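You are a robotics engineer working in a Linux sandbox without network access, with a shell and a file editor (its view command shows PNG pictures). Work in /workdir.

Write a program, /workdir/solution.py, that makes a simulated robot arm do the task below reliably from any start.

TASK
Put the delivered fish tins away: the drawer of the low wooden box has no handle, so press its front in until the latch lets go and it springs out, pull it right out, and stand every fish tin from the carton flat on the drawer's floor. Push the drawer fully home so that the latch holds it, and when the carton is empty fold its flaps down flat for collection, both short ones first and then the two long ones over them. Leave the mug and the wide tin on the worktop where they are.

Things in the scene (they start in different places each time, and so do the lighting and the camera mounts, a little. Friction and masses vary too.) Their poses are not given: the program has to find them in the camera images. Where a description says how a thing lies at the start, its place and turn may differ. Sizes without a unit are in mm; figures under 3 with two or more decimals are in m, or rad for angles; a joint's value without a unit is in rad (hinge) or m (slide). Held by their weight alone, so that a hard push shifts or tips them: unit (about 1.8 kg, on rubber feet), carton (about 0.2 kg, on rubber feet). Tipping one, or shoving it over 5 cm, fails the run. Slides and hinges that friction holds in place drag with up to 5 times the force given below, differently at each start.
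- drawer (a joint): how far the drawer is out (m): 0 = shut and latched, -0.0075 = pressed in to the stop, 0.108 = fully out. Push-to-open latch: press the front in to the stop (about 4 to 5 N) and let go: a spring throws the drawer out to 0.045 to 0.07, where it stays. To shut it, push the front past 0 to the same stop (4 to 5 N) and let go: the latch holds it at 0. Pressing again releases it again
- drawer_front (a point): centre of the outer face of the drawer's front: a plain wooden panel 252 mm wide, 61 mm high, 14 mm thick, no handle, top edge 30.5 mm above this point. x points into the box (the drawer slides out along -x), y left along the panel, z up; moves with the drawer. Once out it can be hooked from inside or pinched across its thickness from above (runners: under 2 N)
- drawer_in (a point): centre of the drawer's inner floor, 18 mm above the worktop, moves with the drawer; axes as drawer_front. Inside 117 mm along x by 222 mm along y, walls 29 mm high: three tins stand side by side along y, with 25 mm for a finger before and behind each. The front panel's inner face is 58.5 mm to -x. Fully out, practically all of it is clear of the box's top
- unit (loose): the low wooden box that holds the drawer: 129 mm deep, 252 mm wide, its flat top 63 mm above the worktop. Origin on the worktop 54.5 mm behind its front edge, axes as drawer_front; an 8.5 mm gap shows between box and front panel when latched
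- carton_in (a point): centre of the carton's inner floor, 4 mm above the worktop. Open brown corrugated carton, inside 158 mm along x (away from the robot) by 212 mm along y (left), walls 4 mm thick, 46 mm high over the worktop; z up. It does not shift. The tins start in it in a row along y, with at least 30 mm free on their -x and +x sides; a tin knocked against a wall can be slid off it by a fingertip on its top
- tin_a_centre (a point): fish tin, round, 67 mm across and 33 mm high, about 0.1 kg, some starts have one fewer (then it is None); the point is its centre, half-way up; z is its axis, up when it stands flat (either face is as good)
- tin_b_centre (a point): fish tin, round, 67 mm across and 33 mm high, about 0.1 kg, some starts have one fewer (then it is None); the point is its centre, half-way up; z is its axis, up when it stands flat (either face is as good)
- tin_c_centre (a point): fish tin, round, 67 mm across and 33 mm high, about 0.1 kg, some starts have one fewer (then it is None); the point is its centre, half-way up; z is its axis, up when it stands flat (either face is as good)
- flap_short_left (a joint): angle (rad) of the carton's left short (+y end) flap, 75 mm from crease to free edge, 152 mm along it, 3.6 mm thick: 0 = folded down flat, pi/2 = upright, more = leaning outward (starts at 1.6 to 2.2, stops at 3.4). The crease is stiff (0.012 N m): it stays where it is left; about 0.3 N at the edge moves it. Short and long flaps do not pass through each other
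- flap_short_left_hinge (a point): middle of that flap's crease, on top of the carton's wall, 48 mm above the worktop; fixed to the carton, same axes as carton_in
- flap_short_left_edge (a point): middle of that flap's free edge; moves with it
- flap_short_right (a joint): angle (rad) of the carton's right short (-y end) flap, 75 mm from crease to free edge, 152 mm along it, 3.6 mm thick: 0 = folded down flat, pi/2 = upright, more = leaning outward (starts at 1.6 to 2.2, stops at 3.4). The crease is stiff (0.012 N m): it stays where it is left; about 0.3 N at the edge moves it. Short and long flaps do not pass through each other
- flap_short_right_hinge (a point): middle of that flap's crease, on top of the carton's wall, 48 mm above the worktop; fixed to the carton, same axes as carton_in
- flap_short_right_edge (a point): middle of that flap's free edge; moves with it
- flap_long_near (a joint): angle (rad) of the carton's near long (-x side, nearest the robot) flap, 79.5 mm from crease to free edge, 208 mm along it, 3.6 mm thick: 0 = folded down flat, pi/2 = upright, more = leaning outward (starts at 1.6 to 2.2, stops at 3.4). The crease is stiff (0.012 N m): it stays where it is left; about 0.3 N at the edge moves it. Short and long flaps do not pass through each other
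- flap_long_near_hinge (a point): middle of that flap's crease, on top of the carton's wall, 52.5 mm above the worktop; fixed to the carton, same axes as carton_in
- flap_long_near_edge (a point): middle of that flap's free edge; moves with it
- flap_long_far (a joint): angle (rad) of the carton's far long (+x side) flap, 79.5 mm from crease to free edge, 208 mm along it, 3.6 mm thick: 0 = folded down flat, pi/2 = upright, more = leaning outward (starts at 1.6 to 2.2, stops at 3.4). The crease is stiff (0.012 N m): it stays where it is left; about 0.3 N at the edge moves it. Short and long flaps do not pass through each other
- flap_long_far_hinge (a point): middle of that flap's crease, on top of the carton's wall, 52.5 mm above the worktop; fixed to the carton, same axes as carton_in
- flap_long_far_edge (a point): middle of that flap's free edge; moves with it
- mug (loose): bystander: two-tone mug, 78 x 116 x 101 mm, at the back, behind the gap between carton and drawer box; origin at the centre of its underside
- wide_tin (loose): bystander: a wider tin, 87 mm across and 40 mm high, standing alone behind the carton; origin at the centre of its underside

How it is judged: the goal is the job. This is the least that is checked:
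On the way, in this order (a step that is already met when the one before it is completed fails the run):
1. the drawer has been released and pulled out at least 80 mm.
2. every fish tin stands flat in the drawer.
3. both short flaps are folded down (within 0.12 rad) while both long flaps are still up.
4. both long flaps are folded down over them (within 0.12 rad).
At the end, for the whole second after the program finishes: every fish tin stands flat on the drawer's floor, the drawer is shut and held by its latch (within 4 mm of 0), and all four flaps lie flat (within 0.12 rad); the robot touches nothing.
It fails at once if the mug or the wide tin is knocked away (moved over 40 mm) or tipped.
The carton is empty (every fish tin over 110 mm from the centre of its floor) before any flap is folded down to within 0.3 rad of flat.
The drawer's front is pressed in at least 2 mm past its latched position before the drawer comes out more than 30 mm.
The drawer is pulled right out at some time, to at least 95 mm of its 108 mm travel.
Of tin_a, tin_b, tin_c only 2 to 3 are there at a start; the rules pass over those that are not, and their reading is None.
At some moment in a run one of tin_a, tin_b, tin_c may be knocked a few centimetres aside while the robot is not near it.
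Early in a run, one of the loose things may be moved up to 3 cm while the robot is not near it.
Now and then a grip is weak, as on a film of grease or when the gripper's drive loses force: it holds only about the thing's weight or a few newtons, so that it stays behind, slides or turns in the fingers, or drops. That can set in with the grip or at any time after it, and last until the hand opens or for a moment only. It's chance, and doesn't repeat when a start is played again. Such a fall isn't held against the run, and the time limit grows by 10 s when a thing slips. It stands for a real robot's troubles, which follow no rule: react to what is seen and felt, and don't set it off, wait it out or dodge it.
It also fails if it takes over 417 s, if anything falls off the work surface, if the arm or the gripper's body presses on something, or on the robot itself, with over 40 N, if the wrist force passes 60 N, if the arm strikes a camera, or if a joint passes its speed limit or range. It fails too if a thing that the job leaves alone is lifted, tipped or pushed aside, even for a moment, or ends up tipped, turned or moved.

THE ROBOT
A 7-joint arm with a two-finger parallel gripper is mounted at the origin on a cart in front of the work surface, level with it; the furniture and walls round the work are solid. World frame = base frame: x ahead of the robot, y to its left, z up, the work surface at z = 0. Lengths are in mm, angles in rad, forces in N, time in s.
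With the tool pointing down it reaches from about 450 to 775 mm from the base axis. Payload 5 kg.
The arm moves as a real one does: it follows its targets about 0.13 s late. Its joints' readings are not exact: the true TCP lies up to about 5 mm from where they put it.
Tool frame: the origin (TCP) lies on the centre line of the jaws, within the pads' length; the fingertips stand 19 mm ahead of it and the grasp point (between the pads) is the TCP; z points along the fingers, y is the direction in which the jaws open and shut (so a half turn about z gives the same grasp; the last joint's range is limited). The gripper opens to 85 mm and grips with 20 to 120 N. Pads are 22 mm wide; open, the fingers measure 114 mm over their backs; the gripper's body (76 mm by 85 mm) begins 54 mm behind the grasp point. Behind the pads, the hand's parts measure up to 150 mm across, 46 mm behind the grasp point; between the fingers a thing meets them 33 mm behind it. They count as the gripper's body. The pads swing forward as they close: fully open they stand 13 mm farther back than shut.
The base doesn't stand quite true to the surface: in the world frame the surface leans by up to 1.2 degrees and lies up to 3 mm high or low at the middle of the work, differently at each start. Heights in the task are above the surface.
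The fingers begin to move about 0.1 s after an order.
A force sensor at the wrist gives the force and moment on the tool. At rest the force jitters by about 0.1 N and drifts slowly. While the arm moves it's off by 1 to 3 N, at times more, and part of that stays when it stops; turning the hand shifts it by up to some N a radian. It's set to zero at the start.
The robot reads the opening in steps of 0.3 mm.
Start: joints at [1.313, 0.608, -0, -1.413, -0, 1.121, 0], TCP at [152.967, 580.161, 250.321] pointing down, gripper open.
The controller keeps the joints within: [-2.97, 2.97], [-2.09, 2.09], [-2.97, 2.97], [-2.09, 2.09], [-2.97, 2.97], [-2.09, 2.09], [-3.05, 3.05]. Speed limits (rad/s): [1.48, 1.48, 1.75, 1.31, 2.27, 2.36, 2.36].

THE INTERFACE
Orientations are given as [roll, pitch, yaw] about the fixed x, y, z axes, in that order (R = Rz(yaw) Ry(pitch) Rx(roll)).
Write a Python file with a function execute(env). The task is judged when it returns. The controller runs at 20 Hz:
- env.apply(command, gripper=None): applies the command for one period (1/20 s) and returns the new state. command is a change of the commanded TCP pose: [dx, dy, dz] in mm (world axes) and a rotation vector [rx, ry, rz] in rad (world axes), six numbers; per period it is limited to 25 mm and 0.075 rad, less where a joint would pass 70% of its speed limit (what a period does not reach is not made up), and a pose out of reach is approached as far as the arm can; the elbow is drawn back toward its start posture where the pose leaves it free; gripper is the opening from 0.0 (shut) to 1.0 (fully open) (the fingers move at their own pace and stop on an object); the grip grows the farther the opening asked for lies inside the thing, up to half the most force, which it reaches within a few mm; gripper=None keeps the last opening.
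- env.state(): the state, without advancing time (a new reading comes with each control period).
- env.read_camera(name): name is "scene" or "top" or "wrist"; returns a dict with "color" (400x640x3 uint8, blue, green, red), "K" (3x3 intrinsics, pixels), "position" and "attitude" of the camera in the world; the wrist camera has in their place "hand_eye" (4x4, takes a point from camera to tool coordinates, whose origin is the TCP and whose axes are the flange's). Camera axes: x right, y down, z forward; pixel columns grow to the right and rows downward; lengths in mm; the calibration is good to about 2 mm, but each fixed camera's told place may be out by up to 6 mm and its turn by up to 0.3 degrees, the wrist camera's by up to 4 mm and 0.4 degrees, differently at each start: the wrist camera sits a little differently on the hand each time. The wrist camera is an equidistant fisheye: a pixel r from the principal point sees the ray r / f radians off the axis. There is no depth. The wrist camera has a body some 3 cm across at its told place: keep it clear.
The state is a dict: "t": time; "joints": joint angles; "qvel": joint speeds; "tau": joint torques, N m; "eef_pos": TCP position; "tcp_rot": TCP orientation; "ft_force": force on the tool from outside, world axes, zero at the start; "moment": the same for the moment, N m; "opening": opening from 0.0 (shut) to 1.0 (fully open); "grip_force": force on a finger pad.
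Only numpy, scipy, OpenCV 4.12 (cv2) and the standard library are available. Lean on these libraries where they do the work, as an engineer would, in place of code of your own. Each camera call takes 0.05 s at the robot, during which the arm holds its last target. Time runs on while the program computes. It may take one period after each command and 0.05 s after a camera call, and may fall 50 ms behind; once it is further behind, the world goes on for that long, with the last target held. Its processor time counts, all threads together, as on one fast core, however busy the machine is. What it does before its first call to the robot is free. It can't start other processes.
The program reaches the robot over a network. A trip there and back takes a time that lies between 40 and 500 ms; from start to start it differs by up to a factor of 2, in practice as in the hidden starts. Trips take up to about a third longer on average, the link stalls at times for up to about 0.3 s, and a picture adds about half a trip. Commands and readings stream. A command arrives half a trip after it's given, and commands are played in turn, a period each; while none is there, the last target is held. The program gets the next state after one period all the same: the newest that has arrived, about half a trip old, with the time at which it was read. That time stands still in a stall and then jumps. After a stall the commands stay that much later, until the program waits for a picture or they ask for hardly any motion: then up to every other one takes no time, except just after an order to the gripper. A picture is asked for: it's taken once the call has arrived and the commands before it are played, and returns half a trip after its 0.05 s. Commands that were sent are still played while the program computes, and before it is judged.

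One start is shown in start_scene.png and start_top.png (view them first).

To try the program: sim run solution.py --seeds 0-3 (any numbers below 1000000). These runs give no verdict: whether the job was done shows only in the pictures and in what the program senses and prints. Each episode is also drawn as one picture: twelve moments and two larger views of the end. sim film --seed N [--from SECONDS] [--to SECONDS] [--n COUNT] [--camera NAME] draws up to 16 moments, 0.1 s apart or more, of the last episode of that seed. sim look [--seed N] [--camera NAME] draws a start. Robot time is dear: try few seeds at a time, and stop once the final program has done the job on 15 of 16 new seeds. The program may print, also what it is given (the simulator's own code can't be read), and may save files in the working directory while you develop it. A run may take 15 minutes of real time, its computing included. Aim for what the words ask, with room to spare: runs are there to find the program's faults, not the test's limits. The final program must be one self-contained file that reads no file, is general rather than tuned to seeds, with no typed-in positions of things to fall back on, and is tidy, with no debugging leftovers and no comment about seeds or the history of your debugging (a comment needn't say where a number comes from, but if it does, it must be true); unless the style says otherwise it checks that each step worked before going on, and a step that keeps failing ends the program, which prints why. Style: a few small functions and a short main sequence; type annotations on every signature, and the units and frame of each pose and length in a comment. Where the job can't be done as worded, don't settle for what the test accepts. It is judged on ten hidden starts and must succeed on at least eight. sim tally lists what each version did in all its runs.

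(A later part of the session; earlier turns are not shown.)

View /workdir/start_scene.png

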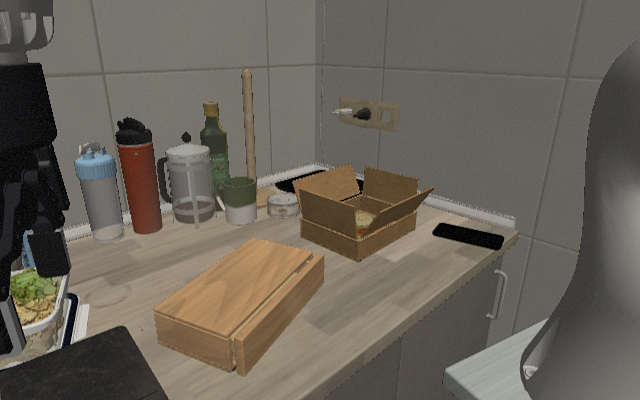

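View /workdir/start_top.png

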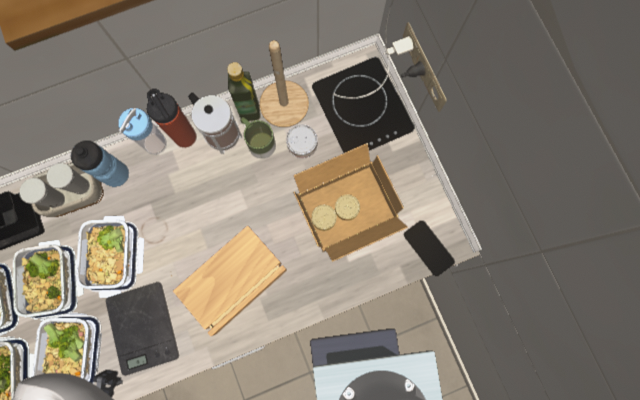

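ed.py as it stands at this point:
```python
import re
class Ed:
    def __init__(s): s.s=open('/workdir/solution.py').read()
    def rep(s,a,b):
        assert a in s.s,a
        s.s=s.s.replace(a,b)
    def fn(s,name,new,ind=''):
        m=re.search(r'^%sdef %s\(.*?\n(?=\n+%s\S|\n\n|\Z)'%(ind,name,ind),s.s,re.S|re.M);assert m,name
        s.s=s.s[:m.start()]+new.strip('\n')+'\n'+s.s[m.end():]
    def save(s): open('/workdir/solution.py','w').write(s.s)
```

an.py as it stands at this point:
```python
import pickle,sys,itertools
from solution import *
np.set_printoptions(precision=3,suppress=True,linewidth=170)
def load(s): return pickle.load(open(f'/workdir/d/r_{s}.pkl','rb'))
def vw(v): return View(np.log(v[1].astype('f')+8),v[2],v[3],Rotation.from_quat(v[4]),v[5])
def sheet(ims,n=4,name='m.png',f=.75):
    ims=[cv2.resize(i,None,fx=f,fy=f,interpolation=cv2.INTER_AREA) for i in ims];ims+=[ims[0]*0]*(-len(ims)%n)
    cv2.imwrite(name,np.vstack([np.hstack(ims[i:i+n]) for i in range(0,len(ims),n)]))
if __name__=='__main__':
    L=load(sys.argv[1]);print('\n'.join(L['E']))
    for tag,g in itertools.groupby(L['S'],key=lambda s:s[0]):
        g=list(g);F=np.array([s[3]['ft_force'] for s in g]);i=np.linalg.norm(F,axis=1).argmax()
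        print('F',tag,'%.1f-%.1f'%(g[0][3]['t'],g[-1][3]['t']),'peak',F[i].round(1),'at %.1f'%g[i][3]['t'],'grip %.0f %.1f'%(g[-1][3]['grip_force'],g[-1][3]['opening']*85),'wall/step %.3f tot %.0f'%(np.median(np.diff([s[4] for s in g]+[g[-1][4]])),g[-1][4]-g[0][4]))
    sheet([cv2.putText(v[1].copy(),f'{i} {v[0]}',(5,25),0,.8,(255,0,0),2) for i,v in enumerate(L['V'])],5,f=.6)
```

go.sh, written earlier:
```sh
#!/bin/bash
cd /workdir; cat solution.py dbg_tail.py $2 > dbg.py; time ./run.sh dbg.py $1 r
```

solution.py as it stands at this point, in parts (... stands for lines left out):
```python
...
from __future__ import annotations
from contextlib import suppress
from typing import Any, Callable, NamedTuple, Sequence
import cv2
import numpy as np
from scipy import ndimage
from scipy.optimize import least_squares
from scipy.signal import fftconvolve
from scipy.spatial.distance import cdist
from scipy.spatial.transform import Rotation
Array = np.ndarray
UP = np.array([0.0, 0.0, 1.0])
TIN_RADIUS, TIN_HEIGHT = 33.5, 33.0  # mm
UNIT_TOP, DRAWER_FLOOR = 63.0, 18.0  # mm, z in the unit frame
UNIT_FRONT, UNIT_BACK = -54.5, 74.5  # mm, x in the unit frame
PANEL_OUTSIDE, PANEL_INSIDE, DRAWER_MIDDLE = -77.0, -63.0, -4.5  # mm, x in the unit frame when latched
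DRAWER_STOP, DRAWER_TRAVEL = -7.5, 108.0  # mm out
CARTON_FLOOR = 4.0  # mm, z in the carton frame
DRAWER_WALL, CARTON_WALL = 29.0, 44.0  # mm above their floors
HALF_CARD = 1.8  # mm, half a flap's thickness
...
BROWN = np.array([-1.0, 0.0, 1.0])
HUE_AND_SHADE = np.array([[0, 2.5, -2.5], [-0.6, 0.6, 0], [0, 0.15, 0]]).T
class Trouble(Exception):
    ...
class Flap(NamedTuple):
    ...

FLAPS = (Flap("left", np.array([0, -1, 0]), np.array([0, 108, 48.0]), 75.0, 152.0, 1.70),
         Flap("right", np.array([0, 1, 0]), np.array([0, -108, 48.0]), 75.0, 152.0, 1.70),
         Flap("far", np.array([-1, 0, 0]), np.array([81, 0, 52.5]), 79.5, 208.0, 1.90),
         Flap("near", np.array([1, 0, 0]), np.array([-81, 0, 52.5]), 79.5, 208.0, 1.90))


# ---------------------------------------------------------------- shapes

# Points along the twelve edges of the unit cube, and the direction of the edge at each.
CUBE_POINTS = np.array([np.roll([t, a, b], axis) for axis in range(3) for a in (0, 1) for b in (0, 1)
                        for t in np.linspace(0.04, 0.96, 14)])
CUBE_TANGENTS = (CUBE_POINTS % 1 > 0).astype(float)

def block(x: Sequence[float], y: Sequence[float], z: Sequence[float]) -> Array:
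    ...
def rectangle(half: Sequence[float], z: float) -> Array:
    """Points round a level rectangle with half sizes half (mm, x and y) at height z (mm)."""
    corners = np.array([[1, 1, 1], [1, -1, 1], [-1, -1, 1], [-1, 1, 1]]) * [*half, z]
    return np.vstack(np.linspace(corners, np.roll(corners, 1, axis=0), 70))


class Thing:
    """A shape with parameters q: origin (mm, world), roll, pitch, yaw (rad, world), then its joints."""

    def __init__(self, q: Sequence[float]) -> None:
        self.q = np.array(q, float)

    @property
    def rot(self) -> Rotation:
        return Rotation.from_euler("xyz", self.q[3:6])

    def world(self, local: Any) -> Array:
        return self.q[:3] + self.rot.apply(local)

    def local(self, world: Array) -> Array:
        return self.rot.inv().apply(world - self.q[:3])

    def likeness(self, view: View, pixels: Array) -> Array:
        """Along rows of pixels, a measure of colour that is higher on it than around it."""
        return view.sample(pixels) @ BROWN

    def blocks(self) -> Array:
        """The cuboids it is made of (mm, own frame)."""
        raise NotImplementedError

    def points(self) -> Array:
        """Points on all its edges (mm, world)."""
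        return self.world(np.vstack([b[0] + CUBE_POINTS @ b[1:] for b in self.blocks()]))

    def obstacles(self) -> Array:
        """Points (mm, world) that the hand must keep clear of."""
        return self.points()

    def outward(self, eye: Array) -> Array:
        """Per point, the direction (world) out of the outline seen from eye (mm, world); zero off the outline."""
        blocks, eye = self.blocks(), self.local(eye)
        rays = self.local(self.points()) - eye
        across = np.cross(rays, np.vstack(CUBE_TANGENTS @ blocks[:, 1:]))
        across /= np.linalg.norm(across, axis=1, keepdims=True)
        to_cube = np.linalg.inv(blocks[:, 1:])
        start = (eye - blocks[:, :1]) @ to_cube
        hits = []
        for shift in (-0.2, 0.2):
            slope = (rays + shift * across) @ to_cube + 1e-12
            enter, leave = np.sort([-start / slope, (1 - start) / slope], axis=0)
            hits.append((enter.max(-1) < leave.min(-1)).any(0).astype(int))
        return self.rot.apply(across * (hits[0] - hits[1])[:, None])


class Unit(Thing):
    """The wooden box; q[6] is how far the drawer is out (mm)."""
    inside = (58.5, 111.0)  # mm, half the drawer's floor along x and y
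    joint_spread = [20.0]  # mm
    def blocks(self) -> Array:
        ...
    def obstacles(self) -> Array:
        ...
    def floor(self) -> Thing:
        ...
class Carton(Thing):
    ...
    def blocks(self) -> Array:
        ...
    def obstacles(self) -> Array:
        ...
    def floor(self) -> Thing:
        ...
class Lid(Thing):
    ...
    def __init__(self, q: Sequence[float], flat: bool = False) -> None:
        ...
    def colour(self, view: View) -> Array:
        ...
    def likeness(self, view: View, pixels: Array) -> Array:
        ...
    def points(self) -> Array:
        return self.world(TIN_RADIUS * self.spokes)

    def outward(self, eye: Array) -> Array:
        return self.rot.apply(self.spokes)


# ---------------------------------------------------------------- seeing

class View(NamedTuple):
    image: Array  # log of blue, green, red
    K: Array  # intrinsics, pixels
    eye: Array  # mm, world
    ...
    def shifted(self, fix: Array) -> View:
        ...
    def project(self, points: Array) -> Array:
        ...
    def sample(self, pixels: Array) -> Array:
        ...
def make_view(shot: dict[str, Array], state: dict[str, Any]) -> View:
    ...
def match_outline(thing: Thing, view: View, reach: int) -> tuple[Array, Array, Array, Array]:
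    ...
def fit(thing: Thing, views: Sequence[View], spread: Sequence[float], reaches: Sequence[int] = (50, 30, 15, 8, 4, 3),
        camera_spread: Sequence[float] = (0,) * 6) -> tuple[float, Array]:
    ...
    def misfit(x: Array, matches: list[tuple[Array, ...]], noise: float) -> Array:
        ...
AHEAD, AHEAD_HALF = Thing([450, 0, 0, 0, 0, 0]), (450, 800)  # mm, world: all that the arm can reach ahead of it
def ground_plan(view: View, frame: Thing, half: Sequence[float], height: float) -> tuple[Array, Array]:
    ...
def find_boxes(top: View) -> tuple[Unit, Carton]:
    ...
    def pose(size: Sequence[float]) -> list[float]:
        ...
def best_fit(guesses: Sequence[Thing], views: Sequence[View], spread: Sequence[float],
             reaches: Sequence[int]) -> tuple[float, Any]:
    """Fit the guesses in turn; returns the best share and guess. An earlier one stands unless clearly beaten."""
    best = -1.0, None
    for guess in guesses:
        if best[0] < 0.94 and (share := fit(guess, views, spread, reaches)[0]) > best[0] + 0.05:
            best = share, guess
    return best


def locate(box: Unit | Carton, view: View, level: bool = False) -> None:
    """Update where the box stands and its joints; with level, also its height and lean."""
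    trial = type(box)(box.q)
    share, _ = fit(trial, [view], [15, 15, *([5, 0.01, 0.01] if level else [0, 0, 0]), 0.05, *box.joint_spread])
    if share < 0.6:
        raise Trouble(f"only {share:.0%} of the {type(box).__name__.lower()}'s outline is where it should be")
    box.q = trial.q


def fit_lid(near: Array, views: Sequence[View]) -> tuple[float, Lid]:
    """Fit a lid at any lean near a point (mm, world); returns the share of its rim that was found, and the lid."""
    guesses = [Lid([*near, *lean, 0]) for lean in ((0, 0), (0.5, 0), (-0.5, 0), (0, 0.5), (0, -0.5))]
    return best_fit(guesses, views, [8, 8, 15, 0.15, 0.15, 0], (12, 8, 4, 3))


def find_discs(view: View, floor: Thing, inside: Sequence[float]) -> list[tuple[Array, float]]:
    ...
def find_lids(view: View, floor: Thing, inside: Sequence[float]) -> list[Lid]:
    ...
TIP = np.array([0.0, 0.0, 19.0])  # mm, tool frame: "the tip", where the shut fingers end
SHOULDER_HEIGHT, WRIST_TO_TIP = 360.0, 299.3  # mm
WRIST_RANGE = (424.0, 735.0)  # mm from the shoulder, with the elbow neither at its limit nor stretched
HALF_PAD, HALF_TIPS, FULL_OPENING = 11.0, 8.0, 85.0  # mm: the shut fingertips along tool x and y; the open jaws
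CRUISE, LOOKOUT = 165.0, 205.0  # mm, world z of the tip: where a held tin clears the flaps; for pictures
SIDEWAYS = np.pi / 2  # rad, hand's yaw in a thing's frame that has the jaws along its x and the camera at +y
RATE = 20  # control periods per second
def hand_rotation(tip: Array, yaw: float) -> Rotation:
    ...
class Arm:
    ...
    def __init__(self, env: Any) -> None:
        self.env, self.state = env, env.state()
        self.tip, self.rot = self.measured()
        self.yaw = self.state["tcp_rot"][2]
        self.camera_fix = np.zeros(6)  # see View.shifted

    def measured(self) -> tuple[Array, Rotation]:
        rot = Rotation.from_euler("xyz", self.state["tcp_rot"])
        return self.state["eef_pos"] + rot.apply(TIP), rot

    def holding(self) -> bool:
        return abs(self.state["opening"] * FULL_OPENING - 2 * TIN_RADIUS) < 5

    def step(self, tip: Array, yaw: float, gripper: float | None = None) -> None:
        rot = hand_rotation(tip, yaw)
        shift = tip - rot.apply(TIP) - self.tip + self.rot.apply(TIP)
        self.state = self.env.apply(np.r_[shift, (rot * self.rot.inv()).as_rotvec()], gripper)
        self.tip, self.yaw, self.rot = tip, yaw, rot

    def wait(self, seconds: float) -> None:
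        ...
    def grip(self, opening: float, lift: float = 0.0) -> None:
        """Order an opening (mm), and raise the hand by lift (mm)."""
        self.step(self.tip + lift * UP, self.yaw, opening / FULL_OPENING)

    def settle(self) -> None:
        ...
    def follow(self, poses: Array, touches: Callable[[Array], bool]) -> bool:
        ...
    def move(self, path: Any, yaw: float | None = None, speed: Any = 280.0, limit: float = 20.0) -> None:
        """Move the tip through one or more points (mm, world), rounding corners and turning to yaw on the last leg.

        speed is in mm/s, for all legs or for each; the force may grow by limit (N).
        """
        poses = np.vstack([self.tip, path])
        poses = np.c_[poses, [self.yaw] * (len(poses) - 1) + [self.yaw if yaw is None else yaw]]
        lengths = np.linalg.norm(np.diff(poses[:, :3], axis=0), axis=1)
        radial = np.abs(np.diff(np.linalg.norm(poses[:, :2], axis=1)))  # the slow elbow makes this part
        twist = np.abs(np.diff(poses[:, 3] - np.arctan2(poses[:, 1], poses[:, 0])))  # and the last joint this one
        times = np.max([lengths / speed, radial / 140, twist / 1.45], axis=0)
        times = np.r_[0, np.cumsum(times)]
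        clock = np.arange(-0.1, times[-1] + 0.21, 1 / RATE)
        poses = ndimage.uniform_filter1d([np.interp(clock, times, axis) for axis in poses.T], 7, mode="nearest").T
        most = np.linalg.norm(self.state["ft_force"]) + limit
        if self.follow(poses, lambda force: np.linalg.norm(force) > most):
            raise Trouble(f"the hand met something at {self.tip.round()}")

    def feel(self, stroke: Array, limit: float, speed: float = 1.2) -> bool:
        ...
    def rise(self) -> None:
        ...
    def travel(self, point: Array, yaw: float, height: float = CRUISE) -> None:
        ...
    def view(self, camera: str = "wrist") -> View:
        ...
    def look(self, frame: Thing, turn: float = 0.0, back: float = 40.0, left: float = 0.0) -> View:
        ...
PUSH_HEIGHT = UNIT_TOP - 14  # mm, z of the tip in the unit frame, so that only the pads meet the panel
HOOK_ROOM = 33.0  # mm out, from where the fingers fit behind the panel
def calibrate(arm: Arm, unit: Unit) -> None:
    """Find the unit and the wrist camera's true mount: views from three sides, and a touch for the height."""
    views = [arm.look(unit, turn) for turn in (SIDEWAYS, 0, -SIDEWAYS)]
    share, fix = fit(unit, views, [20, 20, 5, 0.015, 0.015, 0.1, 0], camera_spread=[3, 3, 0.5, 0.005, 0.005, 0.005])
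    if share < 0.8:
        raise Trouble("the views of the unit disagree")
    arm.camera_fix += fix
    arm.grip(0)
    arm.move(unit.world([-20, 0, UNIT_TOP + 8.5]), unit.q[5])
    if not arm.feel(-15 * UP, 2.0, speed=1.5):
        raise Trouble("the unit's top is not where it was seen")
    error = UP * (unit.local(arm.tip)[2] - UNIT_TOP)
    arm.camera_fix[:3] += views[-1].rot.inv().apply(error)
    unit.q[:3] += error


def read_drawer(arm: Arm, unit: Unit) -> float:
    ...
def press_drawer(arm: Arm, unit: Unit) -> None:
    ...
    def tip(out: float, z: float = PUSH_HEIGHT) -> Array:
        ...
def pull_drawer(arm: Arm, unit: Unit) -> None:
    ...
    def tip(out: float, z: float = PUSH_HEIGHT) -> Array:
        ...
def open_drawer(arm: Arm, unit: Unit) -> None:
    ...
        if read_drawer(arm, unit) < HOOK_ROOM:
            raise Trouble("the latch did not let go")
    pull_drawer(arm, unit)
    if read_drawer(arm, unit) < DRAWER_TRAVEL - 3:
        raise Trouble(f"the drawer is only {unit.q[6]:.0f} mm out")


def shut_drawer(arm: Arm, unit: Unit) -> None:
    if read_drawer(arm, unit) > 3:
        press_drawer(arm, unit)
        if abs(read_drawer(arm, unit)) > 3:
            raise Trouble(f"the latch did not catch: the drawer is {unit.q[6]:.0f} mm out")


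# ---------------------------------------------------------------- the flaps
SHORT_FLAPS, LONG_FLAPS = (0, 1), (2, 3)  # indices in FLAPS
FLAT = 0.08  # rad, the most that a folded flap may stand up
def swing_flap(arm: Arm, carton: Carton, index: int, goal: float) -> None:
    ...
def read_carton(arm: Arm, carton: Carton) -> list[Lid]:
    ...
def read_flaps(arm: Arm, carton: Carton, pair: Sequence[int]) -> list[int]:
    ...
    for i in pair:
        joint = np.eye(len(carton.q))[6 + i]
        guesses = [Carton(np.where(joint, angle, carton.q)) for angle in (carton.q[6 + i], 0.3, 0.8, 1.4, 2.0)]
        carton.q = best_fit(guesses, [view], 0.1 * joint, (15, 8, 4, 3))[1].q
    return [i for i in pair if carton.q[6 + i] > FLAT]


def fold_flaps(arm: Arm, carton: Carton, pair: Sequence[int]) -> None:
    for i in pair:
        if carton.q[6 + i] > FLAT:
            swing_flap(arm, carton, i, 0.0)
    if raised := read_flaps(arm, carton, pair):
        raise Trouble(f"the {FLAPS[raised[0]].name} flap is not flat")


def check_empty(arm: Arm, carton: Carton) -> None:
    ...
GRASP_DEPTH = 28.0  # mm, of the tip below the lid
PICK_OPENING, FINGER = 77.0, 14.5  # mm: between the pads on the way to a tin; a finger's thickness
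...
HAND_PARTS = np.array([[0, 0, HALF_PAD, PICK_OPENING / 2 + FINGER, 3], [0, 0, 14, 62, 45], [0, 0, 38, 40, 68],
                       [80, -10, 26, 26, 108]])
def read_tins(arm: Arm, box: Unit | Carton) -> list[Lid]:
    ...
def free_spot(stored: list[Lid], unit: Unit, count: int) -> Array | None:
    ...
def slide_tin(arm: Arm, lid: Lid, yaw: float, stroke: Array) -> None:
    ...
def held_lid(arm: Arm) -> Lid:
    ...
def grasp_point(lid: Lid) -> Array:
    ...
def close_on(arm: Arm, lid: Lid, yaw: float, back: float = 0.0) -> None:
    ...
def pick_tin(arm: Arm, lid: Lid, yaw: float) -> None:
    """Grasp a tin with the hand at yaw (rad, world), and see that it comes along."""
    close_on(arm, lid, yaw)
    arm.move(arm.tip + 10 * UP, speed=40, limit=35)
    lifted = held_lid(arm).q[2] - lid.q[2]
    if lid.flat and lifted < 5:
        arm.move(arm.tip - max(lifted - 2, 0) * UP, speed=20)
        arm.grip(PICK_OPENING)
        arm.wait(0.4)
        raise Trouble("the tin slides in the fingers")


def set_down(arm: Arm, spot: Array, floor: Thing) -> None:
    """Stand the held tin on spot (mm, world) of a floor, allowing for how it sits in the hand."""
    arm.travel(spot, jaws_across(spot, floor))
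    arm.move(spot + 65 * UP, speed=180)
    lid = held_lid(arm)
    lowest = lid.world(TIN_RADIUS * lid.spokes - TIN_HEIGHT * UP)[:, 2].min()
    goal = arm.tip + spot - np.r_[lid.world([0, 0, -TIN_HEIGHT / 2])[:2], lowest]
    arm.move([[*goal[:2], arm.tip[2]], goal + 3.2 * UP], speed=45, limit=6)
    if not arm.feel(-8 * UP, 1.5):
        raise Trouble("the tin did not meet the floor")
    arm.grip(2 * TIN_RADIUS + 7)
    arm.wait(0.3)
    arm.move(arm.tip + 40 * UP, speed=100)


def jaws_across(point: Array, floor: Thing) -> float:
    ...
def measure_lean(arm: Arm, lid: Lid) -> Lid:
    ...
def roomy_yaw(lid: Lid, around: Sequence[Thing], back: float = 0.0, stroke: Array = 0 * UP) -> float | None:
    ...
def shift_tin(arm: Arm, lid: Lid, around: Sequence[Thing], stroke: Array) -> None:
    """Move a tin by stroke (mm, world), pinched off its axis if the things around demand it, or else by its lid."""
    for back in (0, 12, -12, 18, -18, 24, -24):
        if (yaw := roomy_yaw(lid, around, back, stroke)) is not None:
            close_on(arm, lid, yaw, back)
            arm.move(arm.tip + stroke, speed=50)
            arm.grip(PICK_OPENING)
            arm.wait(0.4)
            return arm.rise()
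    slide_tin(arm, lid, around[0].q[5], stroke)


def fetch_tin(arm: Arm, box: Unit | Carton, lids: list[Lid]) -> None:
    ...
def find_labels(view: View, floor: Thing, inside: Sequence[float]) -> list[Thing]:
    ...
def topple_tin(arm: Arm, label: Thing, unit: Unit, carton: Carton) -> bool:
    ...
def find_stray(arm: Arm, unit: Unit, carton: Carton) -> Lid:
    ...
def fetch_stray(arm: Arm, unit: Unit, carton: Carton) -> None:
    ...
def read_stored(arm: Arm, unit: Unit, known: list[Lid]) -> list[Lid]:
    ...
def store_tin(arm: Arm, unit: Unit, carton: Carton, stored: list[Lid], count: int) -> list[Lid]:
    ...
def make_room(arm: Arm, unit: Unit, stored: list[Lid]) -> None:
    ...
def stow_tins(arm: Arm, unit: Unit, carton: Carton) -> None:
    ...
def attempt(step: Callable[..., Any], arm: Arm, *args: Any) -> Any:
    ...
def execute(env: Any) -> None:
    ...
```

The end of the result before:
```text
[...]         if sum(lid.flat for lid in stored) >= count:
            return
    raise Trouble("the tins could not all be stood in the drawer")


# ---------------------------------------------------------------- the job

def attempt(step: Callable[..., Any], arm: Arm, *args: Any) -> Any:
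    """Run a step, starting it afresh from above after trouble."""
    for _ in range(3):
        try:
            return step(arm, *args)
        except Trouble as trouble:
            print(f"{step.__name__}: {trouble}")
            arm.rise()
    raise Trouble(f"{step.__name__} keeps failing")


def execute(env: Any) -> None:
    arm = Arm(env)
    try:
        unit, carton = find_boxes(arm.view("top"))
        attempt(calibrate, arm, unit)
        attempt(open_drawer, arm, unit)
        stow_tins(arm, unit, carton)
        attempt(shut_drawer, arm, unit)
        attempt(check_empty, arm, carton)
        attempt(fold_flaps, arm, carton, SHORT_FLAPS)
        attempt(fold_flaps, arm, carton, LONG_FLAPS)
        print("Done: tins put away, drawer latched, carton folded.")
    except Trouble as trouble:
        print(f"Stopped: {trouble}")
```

```bash
cd /workdir; export OMP_NUM_THREADS=1; python3 - <<'E'
from ed import Ed
e=Ed()
e.fn('holding','''
    def holding(self) -> bool:
        """Whether a tin keeps the jaws from closing as ordered."""
        return 0 < self.opening < 2 * TIN_RADIUS - 7 < self.state["opening"] * FULL_OPENING
''','    ')
e.rep("        self.camera_fix = np.zeros(6)","        self.opening = FULL_OPENING  # mm, as ordered\n        self.camera_fix = np.zeros(6)")
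e.rep("        self.step(self.tip + lift * UP","        self.opening = opening\n        self.step(self.tip + lift * UP")
e.rep('''        most = np.linalg.norm(self.state["ft_force"]) + limit
        if self.follow(poses, lambda force: np.linalg.norm(force) > most):
            raise Trouble(f"the hand met something at {self.tip.round()}")
''','''        most, held = np.linalg.norm(self.state["ft_force"]) + limit, self.holding()
        if self.follow(poses, lambda force: np.linalg.norm(force) > most or self.holding() != held):
            raise Trouble("the hand met something" if self.holding() == held else "the tin left the hand")
''')
e.rep('''    if not arm.feel(-8 * UP, 1.5):
        raise Trouble("the tin did not meet the floor")
''','''    arm.feel(-7 * UP, 1.5)  # a weak grip yields before the floor is felt, so the next look is the check
''')
e.rep("if lid.flat and lifted < 5:",'if lid.flat and (lifted < 5 or arm.state["grip_force"] < 20):')
e.rep('"the tin slides in the fingers"','"the grip does not hold the tin"')
e.rep('''    if share < 0.8:
        raise Trouble("the views''','''    if share < 0.87:
        raise Trouble("the views''')
e.fn('locate','''
def locate(box: Unit | Carton, view: View, level: bool = False) -> None:
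    """Update where the box stands, even if pushed aside, and its joints; with level, also its height and lean."""
    shifts = [(0, 0), (20, 20), (20, -20), (-20, 20), (-20, -20)]  # mm, world
    guesses = [type(box)([*(box.q[:2] + shift), *box.q[2:]]) for shift in shifts]
    spread = [15, 15, *([5, 0.01, 0.01] if level else [0, 0, 0]), 0.05, *box.joint_spread]
    share, found = best_fit(guesses, [view], spread, (40, 20, 10, 4, 3), enough=0.84)
    if share < 0.7:
        raise Trouble(f"only {share:.0%} of the {type(box).__name__.lower()}'s outline is where it should be")
    box.q = found.q
''')
e.rep("             reaches: Sequence[int]) ->","             reaches: Sequence[int], enough: float = 0.94) ->")
e.rep("best[0] < 0.94","best[0] < enough")
e.rep('"""Fit the guesses in turn; returns the best share and guess. An earlier one stands unless clearly beaten."""','"""Fit guesses until a share is enough; returns the best share and guess, the earlier unless clearly beaten."""')
e.rep("joint_spread = [20.0]","joint_spread = [8.0]")
e.save()
E
cat > t11.py <<'E'
from an import *
from multiprocessing import Pool
def job(s):
    L=load(s);rng=np.random.default_rng(0);o=[]
    for kind in ('Carton','Unit'):
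        f=[f for f in L['F'] if f[0]==kind and L['V'][f[1]][0]=='stow_tins'][0];v=vw(L['V'][f[1]]);er=[]
        for a in np.arange(10)*.628:
            q=f[3].copy();q[:2]+=36*np.array([np.cos(a),np.sin(a)]);q[5]+=rng.uniform(-.12,.12);b=globals()[kind](q)
            try: locate(b,v,kind=='Carton');er.append((np.linalg.norm((b.q-f[3])[:3]),np.abs(b.q-f[3])[6:].max()))
            except Trouble: er.append((99,99))
        o.append((kind,np.max(er,0).round(2)))
    return s,o
for r in Pool(4).map(job,['1a','3a','6b','7a','8a','10a','12b']): print(r)
E
python3 t11.py; awk 'length>120' solution.py
```

```text
('1a', [('Carton', array([0.08, 0.  ])), ('Unit', array([0.06, 0.05]))])
('3a', [('Carton', array([0.15, 0.  ])), ('Unit', array([0.04, 0.04]))])
('6b', [('Carton', array([0.24, 0.  ])), ('Unit', array([0.07, 0.1 ]))])
('7a', [('Carton', array([0.14, 0.  ])), ('Unit', array([0.05, 0.06]))])
('8a', [('Carton', array([1.76, 0.02])), ('Unit', array([0.04, 0.05]))])
('10a', [('Carton', array([0.17, 0.  ])), ('Unit', array([0.09, 0.08]))])
('12b', [('Carton', array([0.24, 0.  ])), ('Unit', array([0.07, 0.07]))])
```

```bash
cd /workdir; python3 - <<'E'
from ed import Ed
import re
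e=Ed()
e.fn('stow_tins','''
def prepare_next(arm: Arm, unit: Unit, carton: Carton, waiting: list[Lid], stored: list[Lid], count: int) -> None:
    """Put right what is amiss in the drawer, or else pick up the next tin, from the carton or where it fell."""
    if unit.q[6] < DRAWER_TRAVEL - 4:
        open_drawer(arm, unit)
    elif not all(lid.flat for lid in stored):
        fetch_tin(arm, unit, stored)
    elif free_spot(stored, unit, count) is None:
        make_room(arm, unit, stored)
    elif lids := waiting or read_carton(arm, carton):
        fetch_tin(arm, carton, lids)
    else:
        fetch_stray(arm, unit, carton)


def stow_tins(arm: Arm, unit: Unit, carton: Carton) -> None:
    """Move tins until all that the carton held stand flat in the drawer."""
    waiting, stored = attempt(read_carton, arm, carton), []
    count = len(waiting)
    if count not in (2, 3):
        raise Trouble(f"the carton shows {count} tins")
    for _ in range(count + 5):
        try:
            if not arm.holding():
                prepare_next(arm, unit, carton, waiting, stored, count)
            if arm.holding():
                stored = store_tin(arm, unit, carton, stored, count)
        except Trouble as trouble:
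            print(f"stow_tins: {trouble}")
        waiting, stored = [], attempt(read_stored, arm, unit, stored)
        if sum(lid.flat for lid in stored) >= count:
            return
    raise Trouble("the tins could not all be stood in the drawer")
''')
H='# ---------------------------------------------------------------- '
def cut(n):
    m=re.search(r'^def %s\(.*?\n\n\n'%n,e.s,re.S|re.M);e.s=e.s[:m.start()]+e.s[m.end():];return m[0]
groups=[(None,'read_tins measure_lean held_lid grasp_point jaws_across roomy_yaw close_on pick_tin set_down slide_tin shift_tin fetch_tin'),
('dropped tins','find_labels topple_tin find_stray fetch_stray'),('filling the drawer','read_stored free_spot make_room store_tin prepare_next stow_tins check_empty')]
t=''.join((H+h+'\n\n' if h else '')+''.join(cut(n) for n in ns.split()) for h,ns in groups)
e.rep(H+'the job',t+H+'the job');e.rep(H+'the tins',H+'handling a tin')
e.rep('''def shut_drawer(arm: Arm, unit: Unit) -> None:
''','''def shut_drawer(arm: Arm, unit: Unit) -> None:
    """Push the drawer home, and see that the latch holds it."""
''')
e.rep('''pair: Sequence[int]) -> None:
''','''pair: Sequence[int]) -> None:
    """Fold a pair of flaps flat, and see that they stay down."""
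''')
e.save()
E
sed -n 305,640p solution.py; awk 'length>120' solution.py; wc -l solution.py
```

```text


def best_fit(guesses: Sequence[Thing], views: Sequence[View], spread: Sequence[float],
             reaches: Sequence[int], enough: float = 0.94) -> tuple[float, Any]:
    """Fit guesses until a share is enough; returns the best share and guess, the earlier unless clearly beaten."""
    best = -1.0, None
    for guess in guesses:
        if best[0] < enough and (share := fit(guess, views, spread, reaches)[0]) > best[0] + 0.05:
            best = share, guess
    return best


def locate(box: Unit | Carton, view: View, level: bool = False) -> None:
    """Update where the box stands, even if pushed aside, and its joints; with level, also its height and lean."""
    shifts = [(0, 0), (20, 20), (20, -20), (-20, 20), (-20, -20)]  # mm, world
    guesses = [type(box)([*(box.q[:2] + shift), *box.q[2:]]) for shift in shifts]
    spread = [15, 15, *([5, 0.01, 0.01] if level else [0, 0, 0]), 0.05, *box.joint_spread]
    share, found = best_fit(guesses, [view], spread, (40, 20, 10, 4, 3), enough=0.84)
    if share < 0.7:
        raise Trouble(f"only {share:.0%} of the {type(box).__name__.lower()}'s outline is where it should be")
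    box.q = found.q


def fit_lid(near: Array, views: Sequence[View]) -> tuple[float, Lid]:
    """Fit a lid at any lean near a point (mm, world); returns the share of its rim that was found, and the lid."""
    guesses = [Lid([*near, *lean, 0]) for lean in ((0, 0), (0.5, 0), (-0.5, 0), (0, 0.5), (0, -0.5))]
    return best_fit(guesses, views, [8, 8, 15, 0.15, 0.15, 0], (12, 8, 4, 3))


def find_discs(view: View, floor: Thing, inside: Sequence[float]) -> list[tuple[Array, float]]:
    """Edges that could be lids of tins on a floor: centre (mm, world), roundness (0 to 1). inside: see find_lids."""
    grid, colours = ground_plan(view, floor, np.add(inside, TIN_RADIUS), TIN_HEIGHT)
    along_x, along_y = np.gradient(cv2.GaussianBlur(colours @ HUE_AND_SHADE * [1, 1, 4], None, 0.8), axis=(0, 1))
    edges = np.nan_to_num(along_x + 1j * along_y) ** 2  # squared, so that rising and falling edges agree
    edges = edges.sum(-1) / (np.abs(edges).sum(-1) + 1e-4)
    spokes = np.arange(-36, 37, 2)[:, None] + 1j * np.arange(-36, 37, 2)
    ring = (np.abs(np.abs(spokes) - TIN_RADIUS) < 2.5) * np.exp(-2j * np.angle(spokes))
    score = fftconvolve(edges, ring / np.abs(ring).sum(), "same").real
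    peaks = (score > 0.35) & (score == ndimage.maximum_filter(score, 25))
    return list(zip(grid[peaks], score[peaks]))


def find_lids(view: View, floor: Thing, inside: Sequence[float]) -> list[Lid]:
    """The tins on a floor, within inside (mm, either way along x and y of the floor's frame)."""
    lids = []
    for centre, roundness in find_discs(view, floor, inside):
        if np.any(np.abs(floor.local(centre)[:2]) > inside):
            continue
        share, free = fit_lid(centre, [view])
        level = Lid([*centre, *floor.q[3:6]], flat=True)
        level_share, _ = fit(level, [view], [3, 3, 0, 0, 0, 0], (5, 3))
        raised = share > 0.6 and free.q[2] > level.q[2] + 5
        if (roundness > 0.6 or level_share > 0.7) and not raised:
            lids.append(level)
        elif roundness > 0.6 or share > 0.7:
            lids.append(free)
    return lids


# ---------------------------------------------------------------- moving

TIP = np.array([0.0, 0.0, 19.0])  # mm, tool frame: "the tip", where the shut fingers end
SHOULDER_HEIGHT, WRIST_TO_TIP = 360.0, 299.3  # mm
WRIST_RANGE = (424.0, 735.0)  # mm from the shoulder, with the elbow neither at its limit nor stretched
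HALF_PAD, HALF_TIPS, FULL_OPENING = 11.0, 8.0, 85.0  # mm: the shut fingertips along tool x and y; the open jaws
CRUISE, LOOKOUT = 165.0, 205.0  # mm, world z of the tip: where a held tin clears the flaps; for pictures
SIDEWAYS = np.pi / 2  # rad, hand's yaw in a thing's frame that has the jaws along its x and the camera at +y
RATE = 20  # control periods per second


def hand_rotation(tip: Array, yaw: float) -> Rotation:
    """Tool to world: pointing down, leaning only as far as the elbow needs to reach tip (mm, world)."""
    radius, drop = np.hypot(*tip[:2]), SHOULDER_HEIGHT - tip[2]
    span = np.hypot(radius, drop)
    cosines = (span ** 2 + WRIST_TO_TIP ** 2 - np.square(WRIST_RANGE)) / (2 * span * WRIST_TO_TIP)
    lean = np.clip(0, *(np.arccos(np.clip(cosines, -1, 1)) - np.arctan2(radius, drop)))
    return Rotation.from_rotvec(lean * np.cross(UP, tip) / radius) * Rotation.from_euler("xyz", [np.pi, 0, yaw])


class Arm:
    """The robot, commanded by its tip (mm, world) and the yaw of the tool's x axis (rad, world)."""

    def __init__(self, env: Any) -> None:
        self.env, self.state = env, env.state()
        self.tip, self.rot = self.measured()
        self.yaw = self.state["tcp_rot"][2]
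        self.opening = FULL_OPENING  # mm, as ordered
        self.camera_fix = np.zeros(6)  # see View.shifted

    def measured(self) -> tuple[Array, Rotation]:
        rot = Rotation.from_euler("xyz", self.state["tcp_rot"])
        return self.state["eef_pos"] + rot.apply(TIP), rot

    def holding(self) -> bool:
        """Whether a tin keeps the jaws from closing as ordered."""
        return 0 < self.opening < 2 * TIN_RADIUS - 7 < self.state["opening"] * FULL_OPENING

    def step(self, tip: Array, yaw: float, gripper: float | None = None) -> None:
        rot = hand_rotation(tip, yaw)
        shift = tip - rot.apply(TIP) - self.tip + self.rot.apply(TIP)
        self.state = self.env.apply(np.r_[shift, (rot * self.rot.inv()).as_rotvec()], gripper)
        self.tip, self.yaw, self.rot = tip, yaw, rot

    def wait(self, seconds: float) -> None:
        for _ in range(round(RATE * seconds)):
            self.step(self.tip, self.yaw)

    def grip(self, opening: float, lift: float = 0.0) -> None:
        """Order an opening (mm), and raise the hand by lift (mm)."""
        self.opening = opening
        self.step(self.tip + lift * UP, self.yaw, opening / FULL_OPENING)

    def settle(self) -> None:
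        """Wait until the readings show the arm at its target."""
        for _ in range(3 * RATE):
            self.step(self.tip, self.yaw)
            tip, rot = self.measured()
            if np.linalg.norm(tip - self.tip) < 0.8 and (rot * self.rot.inv()).magnitude() < 0.004:
                return
        self.tip, self.rot = tip, rot
        raise Trouble("the arm did not reach its target")

    def follow(self, poses: Array, touches: Callable[[Array], bool]) -> bool:
        """Play rows of tip and yaw. If touches(force in N, world), go back to where that was read and return True."""
        for pose in poses:
            self.step(pose[:3], pose[3])
            if touches(self.state["ft_force"]):
                contact = self.measured()[0]
                for point in np.linspace(self.tip, contact, 2 + int(np.linalg.norm(self.tip - contact) / 6))[1:]:
                    self.step(point, self.yaw)
                self.wait(0.5)
                return True
        return False

    def move(self, path: Any, yaw: float | None = None, speed: Any = 280.0, limit: float = 20.0) -> None:
        """Move the tip through one or more points (mm, world), rounding corners and turning to yaw on the last leg.

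        speed is in mm/s, for all legs or for each; the force may grow by limit (N).
        """
        poses = np.vstack([self.tip, path])
        poses = np.c_[poses, [self.yaw] * (len(poses) - 1) + [self.yaw if yaw is None else yaw]]
        lengths = np.linalg.norm(np.diff(poses[:, :3], axis=0), axis=1)
        radial = np.abs(np.diff(np.linalg.norm(poses[:, :2], axis=1)))  # the slow elbow makes this part
        twist = np.abs(np.diff(poses[:, 3] - np.arctan2(poses[:, 1], poses[:, 0])))  # and the last joint this one
        times = np.max([lengths / speed, radial / 140, twist / 1.45], axis=0)
        times = np.r_[0, np.cumsum(times)]
        clock = np.arange(-0.1, times[-1] + 0.21, 1 / RATE)
        poses = ndimage.uniform_filter1d([np.interp(clock, times, axis) for axis in poses.T], 7, mode="nearest").T
        most, held = np.linalg.norm(self.state["ft_force"]) + limit, self.holding()
        if self.follow(poses, lambda force: np.linalg.norm(force) > most or self.holding() != held):
            raise Trouble("the hand met something" if self.holding() == held else "the tin left the hand")

    def feel(self, stroke: Array, limit: float, speed: float = 1.2) -> bool:
        """Creep by stroke (mm, world) until the resistance has grown by limit (N); returns whether it has.

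        Contacts are stiff and readings late, so speed (mm/s) has to be low.
        """
        self.settle()
        self.wait(0.15)
        length, before = np.linalg.norm(stroke), self.state["ft_force"]
        share = np.minimum(np.arange(0, length / speed + 0.7, 1 / RATE) * speed / length, 1)
        poses = np.r_[self.tip, self.yaw] + np.outer(share, np.r_[stroke, 0])
        return self.follow(poses, lambda force: (before - force) @ stroke / length > limit)

    def rise(self) -> None:
        self.move(np.r_[self.tip[:2], max(self.tip[2], CRUISE)])

    def travel(self, point: Array, yaw: float, height: float = CRUISE) -> None:
        """Go up clear of the flaps, then across to height (mm, world) above point (mm, world)."""
        self.move([[*self.tip[:2], max(self.tip[2], CRUISE)], [*point[:2], height]], yaw)

    def view(self, camera: str = "wrist") -> View:
        self.wait(0.4)
        shot = self.env.read_camera(camera)
        self.settle()
        return make_view(shot, self.state).shifted(self.camera_fix * (camera == "wrist"))

    def look(self, frame: Thing, turn: float = 0.0, back: float = 40.0, left: float = 0.0) -> View:
        """View a frame's origin from above, the hand turned by turn (rad) in it and set back and left of it (mm)."""
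        offset = Rotation.from_euler("z", turn).apply([-back, left, 0])
        self.travel(frame.world(offset), frame.q[5] + turn, LOOKOUT)
        return self.view()


# ---------------------------------------------------------------- the drawer

PUSH_HEIGHT = UNIT_TOP - 14  # mm, z of the tip in the unit frame, so that only the pads meet the panel
HOOK_ROOM = 33.0  # mm out, from where the fingers fit behind the panel


def calibrate(arm: Arm, unit: Unit) -> None:
    """Find the unit and the wrist camera's true mount: views from three sides, and a touch for the height."""
    views = [arm.look(unit, turn) for turn in (SIDEWAYS, 0, -SIDEWAYS)]
    share, fix = fit(unit, views, [20, 20, 5, 0.015, 0.015, 0.1, 0], camera_spread=[3, 3, 0.5, 0.005, 0.005, 0.005])
    if share < 0.87:
        raise Trouble("the views of the unit disagree")
    arm.camera_fix += fix
    arm.grip(0)
    arm.move(unit.world([-20, 0, UNIT_TOP + 8.5]), unit.q[5])
    if not arm.feel(-15 * UP, 2.0, speed=1.5):
        raise Trouble("the unit's top is not where it was seen")
    error = UP * (unit.local(arm.tip)[2] - UNIT_TOP)
    arm.camera_fix[:3] += views[-1].rot.inv().apply(error)
    unit.q[:3] += error


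def read_drawer(arm: Arm, unit: Unit) -> float:
    """Look how far the drawer is out (mm), and update the unit."""
    arm.travel(unit.world([-105, 0, 0]), unit.q[5], 180)
    view = arm.view()
    guesses = [Unit([*unit.q[:6], out]) for out in (0, 35, 70, 105)]
    shares = [fit(guess, [view], [15, 15, 0, 0, 0, 0.05, 20])[0] * (DRAWER_STOP - 3 < guess.q[6] < DRAWER_TRAVEL + 4)
              for guess in guesses]
    if max(shares) < 0.8:
        raise Trouble("cannot see how far the drawer is out")
    unit.q = guesses[np.argmax(shares)].q
    return unit.q[6]


def press_drawer(arm: Arm, unit: Unit) -> None:
    """Push the front in to its stop with the side of the shut fingers, and let go."""
    def tip(out: float, z: float = PUSH_HEIGHT) -> Array:
        return unit.world([PANEL_OUTSIDE - HALF_PAD - out, 0, z])

    arm.grip(0)
    arm.move(tip(unit.q[6] + 15, UNIT_TOP + 25), unit.q[5])
    arm.move([tip(unit.q[6] + 15), tip(5), tip(DRAWER_STOP + 2.5)], speed=[80, 55, 15])
    arm.feel(unit.rot.apply([5, 0, 0]), 3.0)
    arm.move(tip(75), speed=80)


def pull_drawer(arm: Arm, unit: Unit) -> None:
    """Hook the shut fingers behind the front and draw it out to its stop."""
    def tip(out: float, z: float = PUSH_HEIGHT) -> Array:
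        return unit.world([PANEL_INSIDE + HALF_PAD - out, 0, z])

    arm.grip(0)
    arm.move(tip(unit.q[6] - 12, UNIT_TOP + 8), unit.q[5], speed=180)
    arm.move(tip(unit.q[6] - 12), speed=40, limit=8)
    arm.move(tip(DRAWER_TRAVEL - 2), speed=50)
    arm.feel(unit.rot.apply([-5, 0, 0]), 2.5, speed=2.0)
    arm.move(tip(DRAWER_TRAVEL - 12), speed=60)


def open_drawer(arm: Arm, unit: Unit) -> None:
    """Release the latch, if it holds, and pull the drawer right out."""
    if read_drawer(arm, unit) < HOOK_ROOM:
        press_drawer(arm, unit)
        if read_drawer(arm, unit) < HOOK_ROOM:
            raise Trouble("the latch did not let go")
    pull_drawer(arm, unit)
    if read_drawer(arm, unit) < DRAWER_TRAVEL - 3:
        raise Trouble(f"the drawer is only {unit.q[6]:.0f} mm out")


def shut_drawer(arm: Arm, unit: Unit) -> None:
    """Push the drawer home, and see that the latch holds it."""
    if read_drawer(arm, unit) > 3:
        press_drawer(arm, unit)
        if abs(read_drawer(arm, unit)) > 3:
            raise Trouble(f"the latch did not catch: the drawer is {unit.q[6]:.0f} mm out")


# ---------------------------------------------------------------- the flaps

SHORT_FLAPS, LONG_FLAPS = (0, 1), (2, 3)  # indices in FLAPS
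FLAT = 0.08  # rad, the most that a folded flap may stand up


def swing_flap(arm: Arm, carton: Carton, index: int, goal: float) -> None:
    """Lead a flap round its crease to goal (rad) with the shut fingertips, close to its free edge."""
    flap, start = FLAPS[index], carton.q[6 + index]
    sense = np.sign(start - goal)  # +1 folds it, -1 opens it
    angles = np.linspace(start, goal, 20)[:, None]
    along = flap.inward * np.cos(angles) + UP * np.sin(angles)
    outside = UP * np.cos(angles) - flap.inward * np.sin(angles)
    half_finger = HALF_PAD if flap.inward[1] else HALF_TIPS
    arc = flap.hinge + (flap.length - 15) * along + sense * (HALF_CARD * outside - half_finger * flap.inward)
    beside = carton.world(arc[0] - sense * 18 * flap.inward)
    arm.grip(0)
    arm.travel(beside, carton.q[5] + SIDEWAYS)
    arm.move(beside, speed=100, limit=10)
    arm.move(carton.world(arc), speed=90, limit=12)
    arm.wait(0.2)
    carton.q[6 + index] = goal


def read_carton(arm: Arm, carton: Carton) -> list[Lid]:
    """The tins in the carton, after leaning back the flaps that stand too upright for the hand to pass."""
    arm.grip(FULL_OPENING)
    for _ in range(2):
        view = arm.look(carton)
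        locate(carton, view, level=True)
        upright = [i for i, flap in enumerate(FLAPS) if carton.q[6 + i] < flap.clear]
        if not upright:
            return find_lids(view, carton.floor(), carton.inside)
        for i in upright:
            swing_flap(arm, carton, i, FLAPS[i].clear + 0.25)
        arm.rise()
        arm.grip(FULL_OPENING)
    raise Trouble("a flap is still in the way")


def read_flaps(arm: Arm, carton: Carton, pair: Sequence[int]) -> list[int]:
    """Measure a pair of flaps from the side, where a raised one alters the outline; returns those not flat."""
    view = arm.look(carton, back=70, left=110)
    for i in pair:
        joint = np.eye(len(carton.q))[6 + i]
        guesses = [Carton(np.where(joint, angle, carton.q)) for angle in (carton.q[6 + i], 0.3, 0.8, 1.4, 2.0)]
        carton.q = best_fit(guesses, [view], 0.1 * joint, (15, 8, 4, 3))[1].q
    return [i for i in pair if carton.q[6 + i] > FLAT]


def fold_flaps(arm: Arm, carton: Carton, pair: Sequence[int]) -> None:
    """Fold a pair of flaps flat, and see that they stay down."""
    for i in pair:
        if carton.q[6 + i] > FLAT:
            swing_flap(arm, carton, i, 0.0)
    if raised := read_flaps(arm, carton, pair):
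        raise Trouble(f"the {FLAPS[raised[0]].name} flap is not flat")


# ---------------------------------------------------------------- handling a tin

GRASP_DEPTH = 28.0  # mm, of the tip below the lid
PICK_OPENING, FINGER = 77.0, 14.5  # mm: between the pads on the way to a tin; a finger's thickness
# Jaws, knuckles, body and camera as boxes: centre x (toward the camera) and y, half sizes, bottom; mm from the tip.
HAND_PARTS = np.array([[0, 0, HALF_PAD, PICK_OPENING / 2 + FINGER, 3], [0, 0, 14, 62, 45], [0, 0, 38, 40, 68],
                       [80, -10, 26, 26, 108]])


def read_tins(arm: Arm, box: Unit | Carton) -> list[Lid]:
    """Look into the drawer or the carton, past the held tin if there is one."""
    view = arm.look(box.floor(), back=45)
    locate(box, view)
    return find_lids(view, box.floor(), box.inside)
947 solution.py
```

```bash
cd /workdir; python3 - <<'E'
from ed import Ed
e=Ed()
e.rep('return 0 < self.opening < 2 * TIN_RADIUS - 7 < self.state["opening"] * FULL_OPENING','return 0 < self.opening < min(2 * TIN_RADIUS, self.state["opening"] * FULL_OPENING - 2.5)')
e.rep('''            arm.move(arm.tip + stroke, speed=50)
''','''            with suppress(Trouble):  # let go wherever it stops; the next look shows how far it came
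                arm.move(arm.tip + stroke, speed=50)
''')
e.rep("# the slow elbow makes this part","# limited by the elbow's speed").rep if 0 else None
e.rep("# the slow elbow makes this part","# mm, limited by the elbow's speed")
e.rep("# and the last joint this one","# rad, by the last joint's")
e.save()
E
./go.sh 20-23; for s in 20 21 22 23; do python3 an.py $s | grep "feel\|> s[hlw]\|TROUB" | awk '{printf "%s ", ($2=="feel")? $3 $4 : $3}'; echo; cp m.png m$s.png; done
```

```text
seed 20: ran (148.68 s, 1.38 s of it while the program computed)
  peaks (forces smoothed over 0.04 s; joint_speed as a share of its limit): {'wrist_N': 17.77, 'joint_speed': 0.6}
  printed:
    stow_tins: the arm did not reach its target
    read_stored: the arm did not reach its target
    read_stored: the arm did not reach its target
    fold_flaps: the arm did not reach its target
    fold_flaps: the arm did not reach its target
    Done: tins put away, drawer latched, carton folded.
    KEY 87080159 wall 556
seed 21: ran (89.97 s, 0.78 s of it while the program computed)
  peaks (forces smoothed over 0.04 s; joint_speed as a share of its limit): {'wrist_N': 16.24, 'joint_speed': 0.58}
  printed:
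    stow_tins: the grip does not hold the tin
    read_stored: the arm did not reach its target
    read_stored: the arm did not reach its target
    read_stored: the arm did not reach its target
    Stopped: read_stored keeps failing
    KEY 85962939 wall 361
seed 22: ran (113.97 s, 0.68 s of it while the program computed)
  peaks (forces smoothed over 0.04 s; joint_speed as a share of its limit): {'wrist_N': 22.01, 'joint_speed': 0.59}
  printed:
    calibrate: the views of the unit disagree
    read_carton: the arm did not reach its target
    stow_tins: the arm did not reach its target
    read_stored: the arm did not reach its target
    read_stored: the arm did not reach its target
    read_stored: the arm did not reach its target
    Stopped: read_stored keeps failing
    KEY 86358812 wall 468
seed 23: ran (71.52 s, 0.53 s of it while the program computed)
  peaks (forces smoothed over 0.04 s; joint_speed as a share of its limit): {'wrist_N': 19.68, 'joint_speed': 0.58}
  printed:
    stow_tins: the arm did not reach its target
    read_stored: the arm did not reach its target
    read_stored: the arm did not reach its target
    read_stored: the arm did not reach its target
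    Stopped: read_stored keeps failing
    KEY 100457300 wall 280
seed 20 drawn, picture: /workdir/pics/film_36_20.png
seed 21 drawn, picture: /workdir/pics/film_36_21.png
seed 22 drawn, picture: /workdir/pics/film_36_22.png
seed 23 drawn, picture: /workdir/pics/film_36_23.png
4 run
True6.32 True2.35 True2.69 True0.61 True0.32 True2.71 swing_flap swing_flap fold_flaps fold_flaps swing_flap swing_flap 
True6.73 True2.48 True1.91 True1.91 pick_tin stow_tins 
calibrate True4.34 True2.67 True1.79 swing_flap True3.17 stow_tins 
True7.73 True2.09 True2.39 stow_tins 

real	9m42.835s
user	0m0.129s
sys	0m0.040s
```

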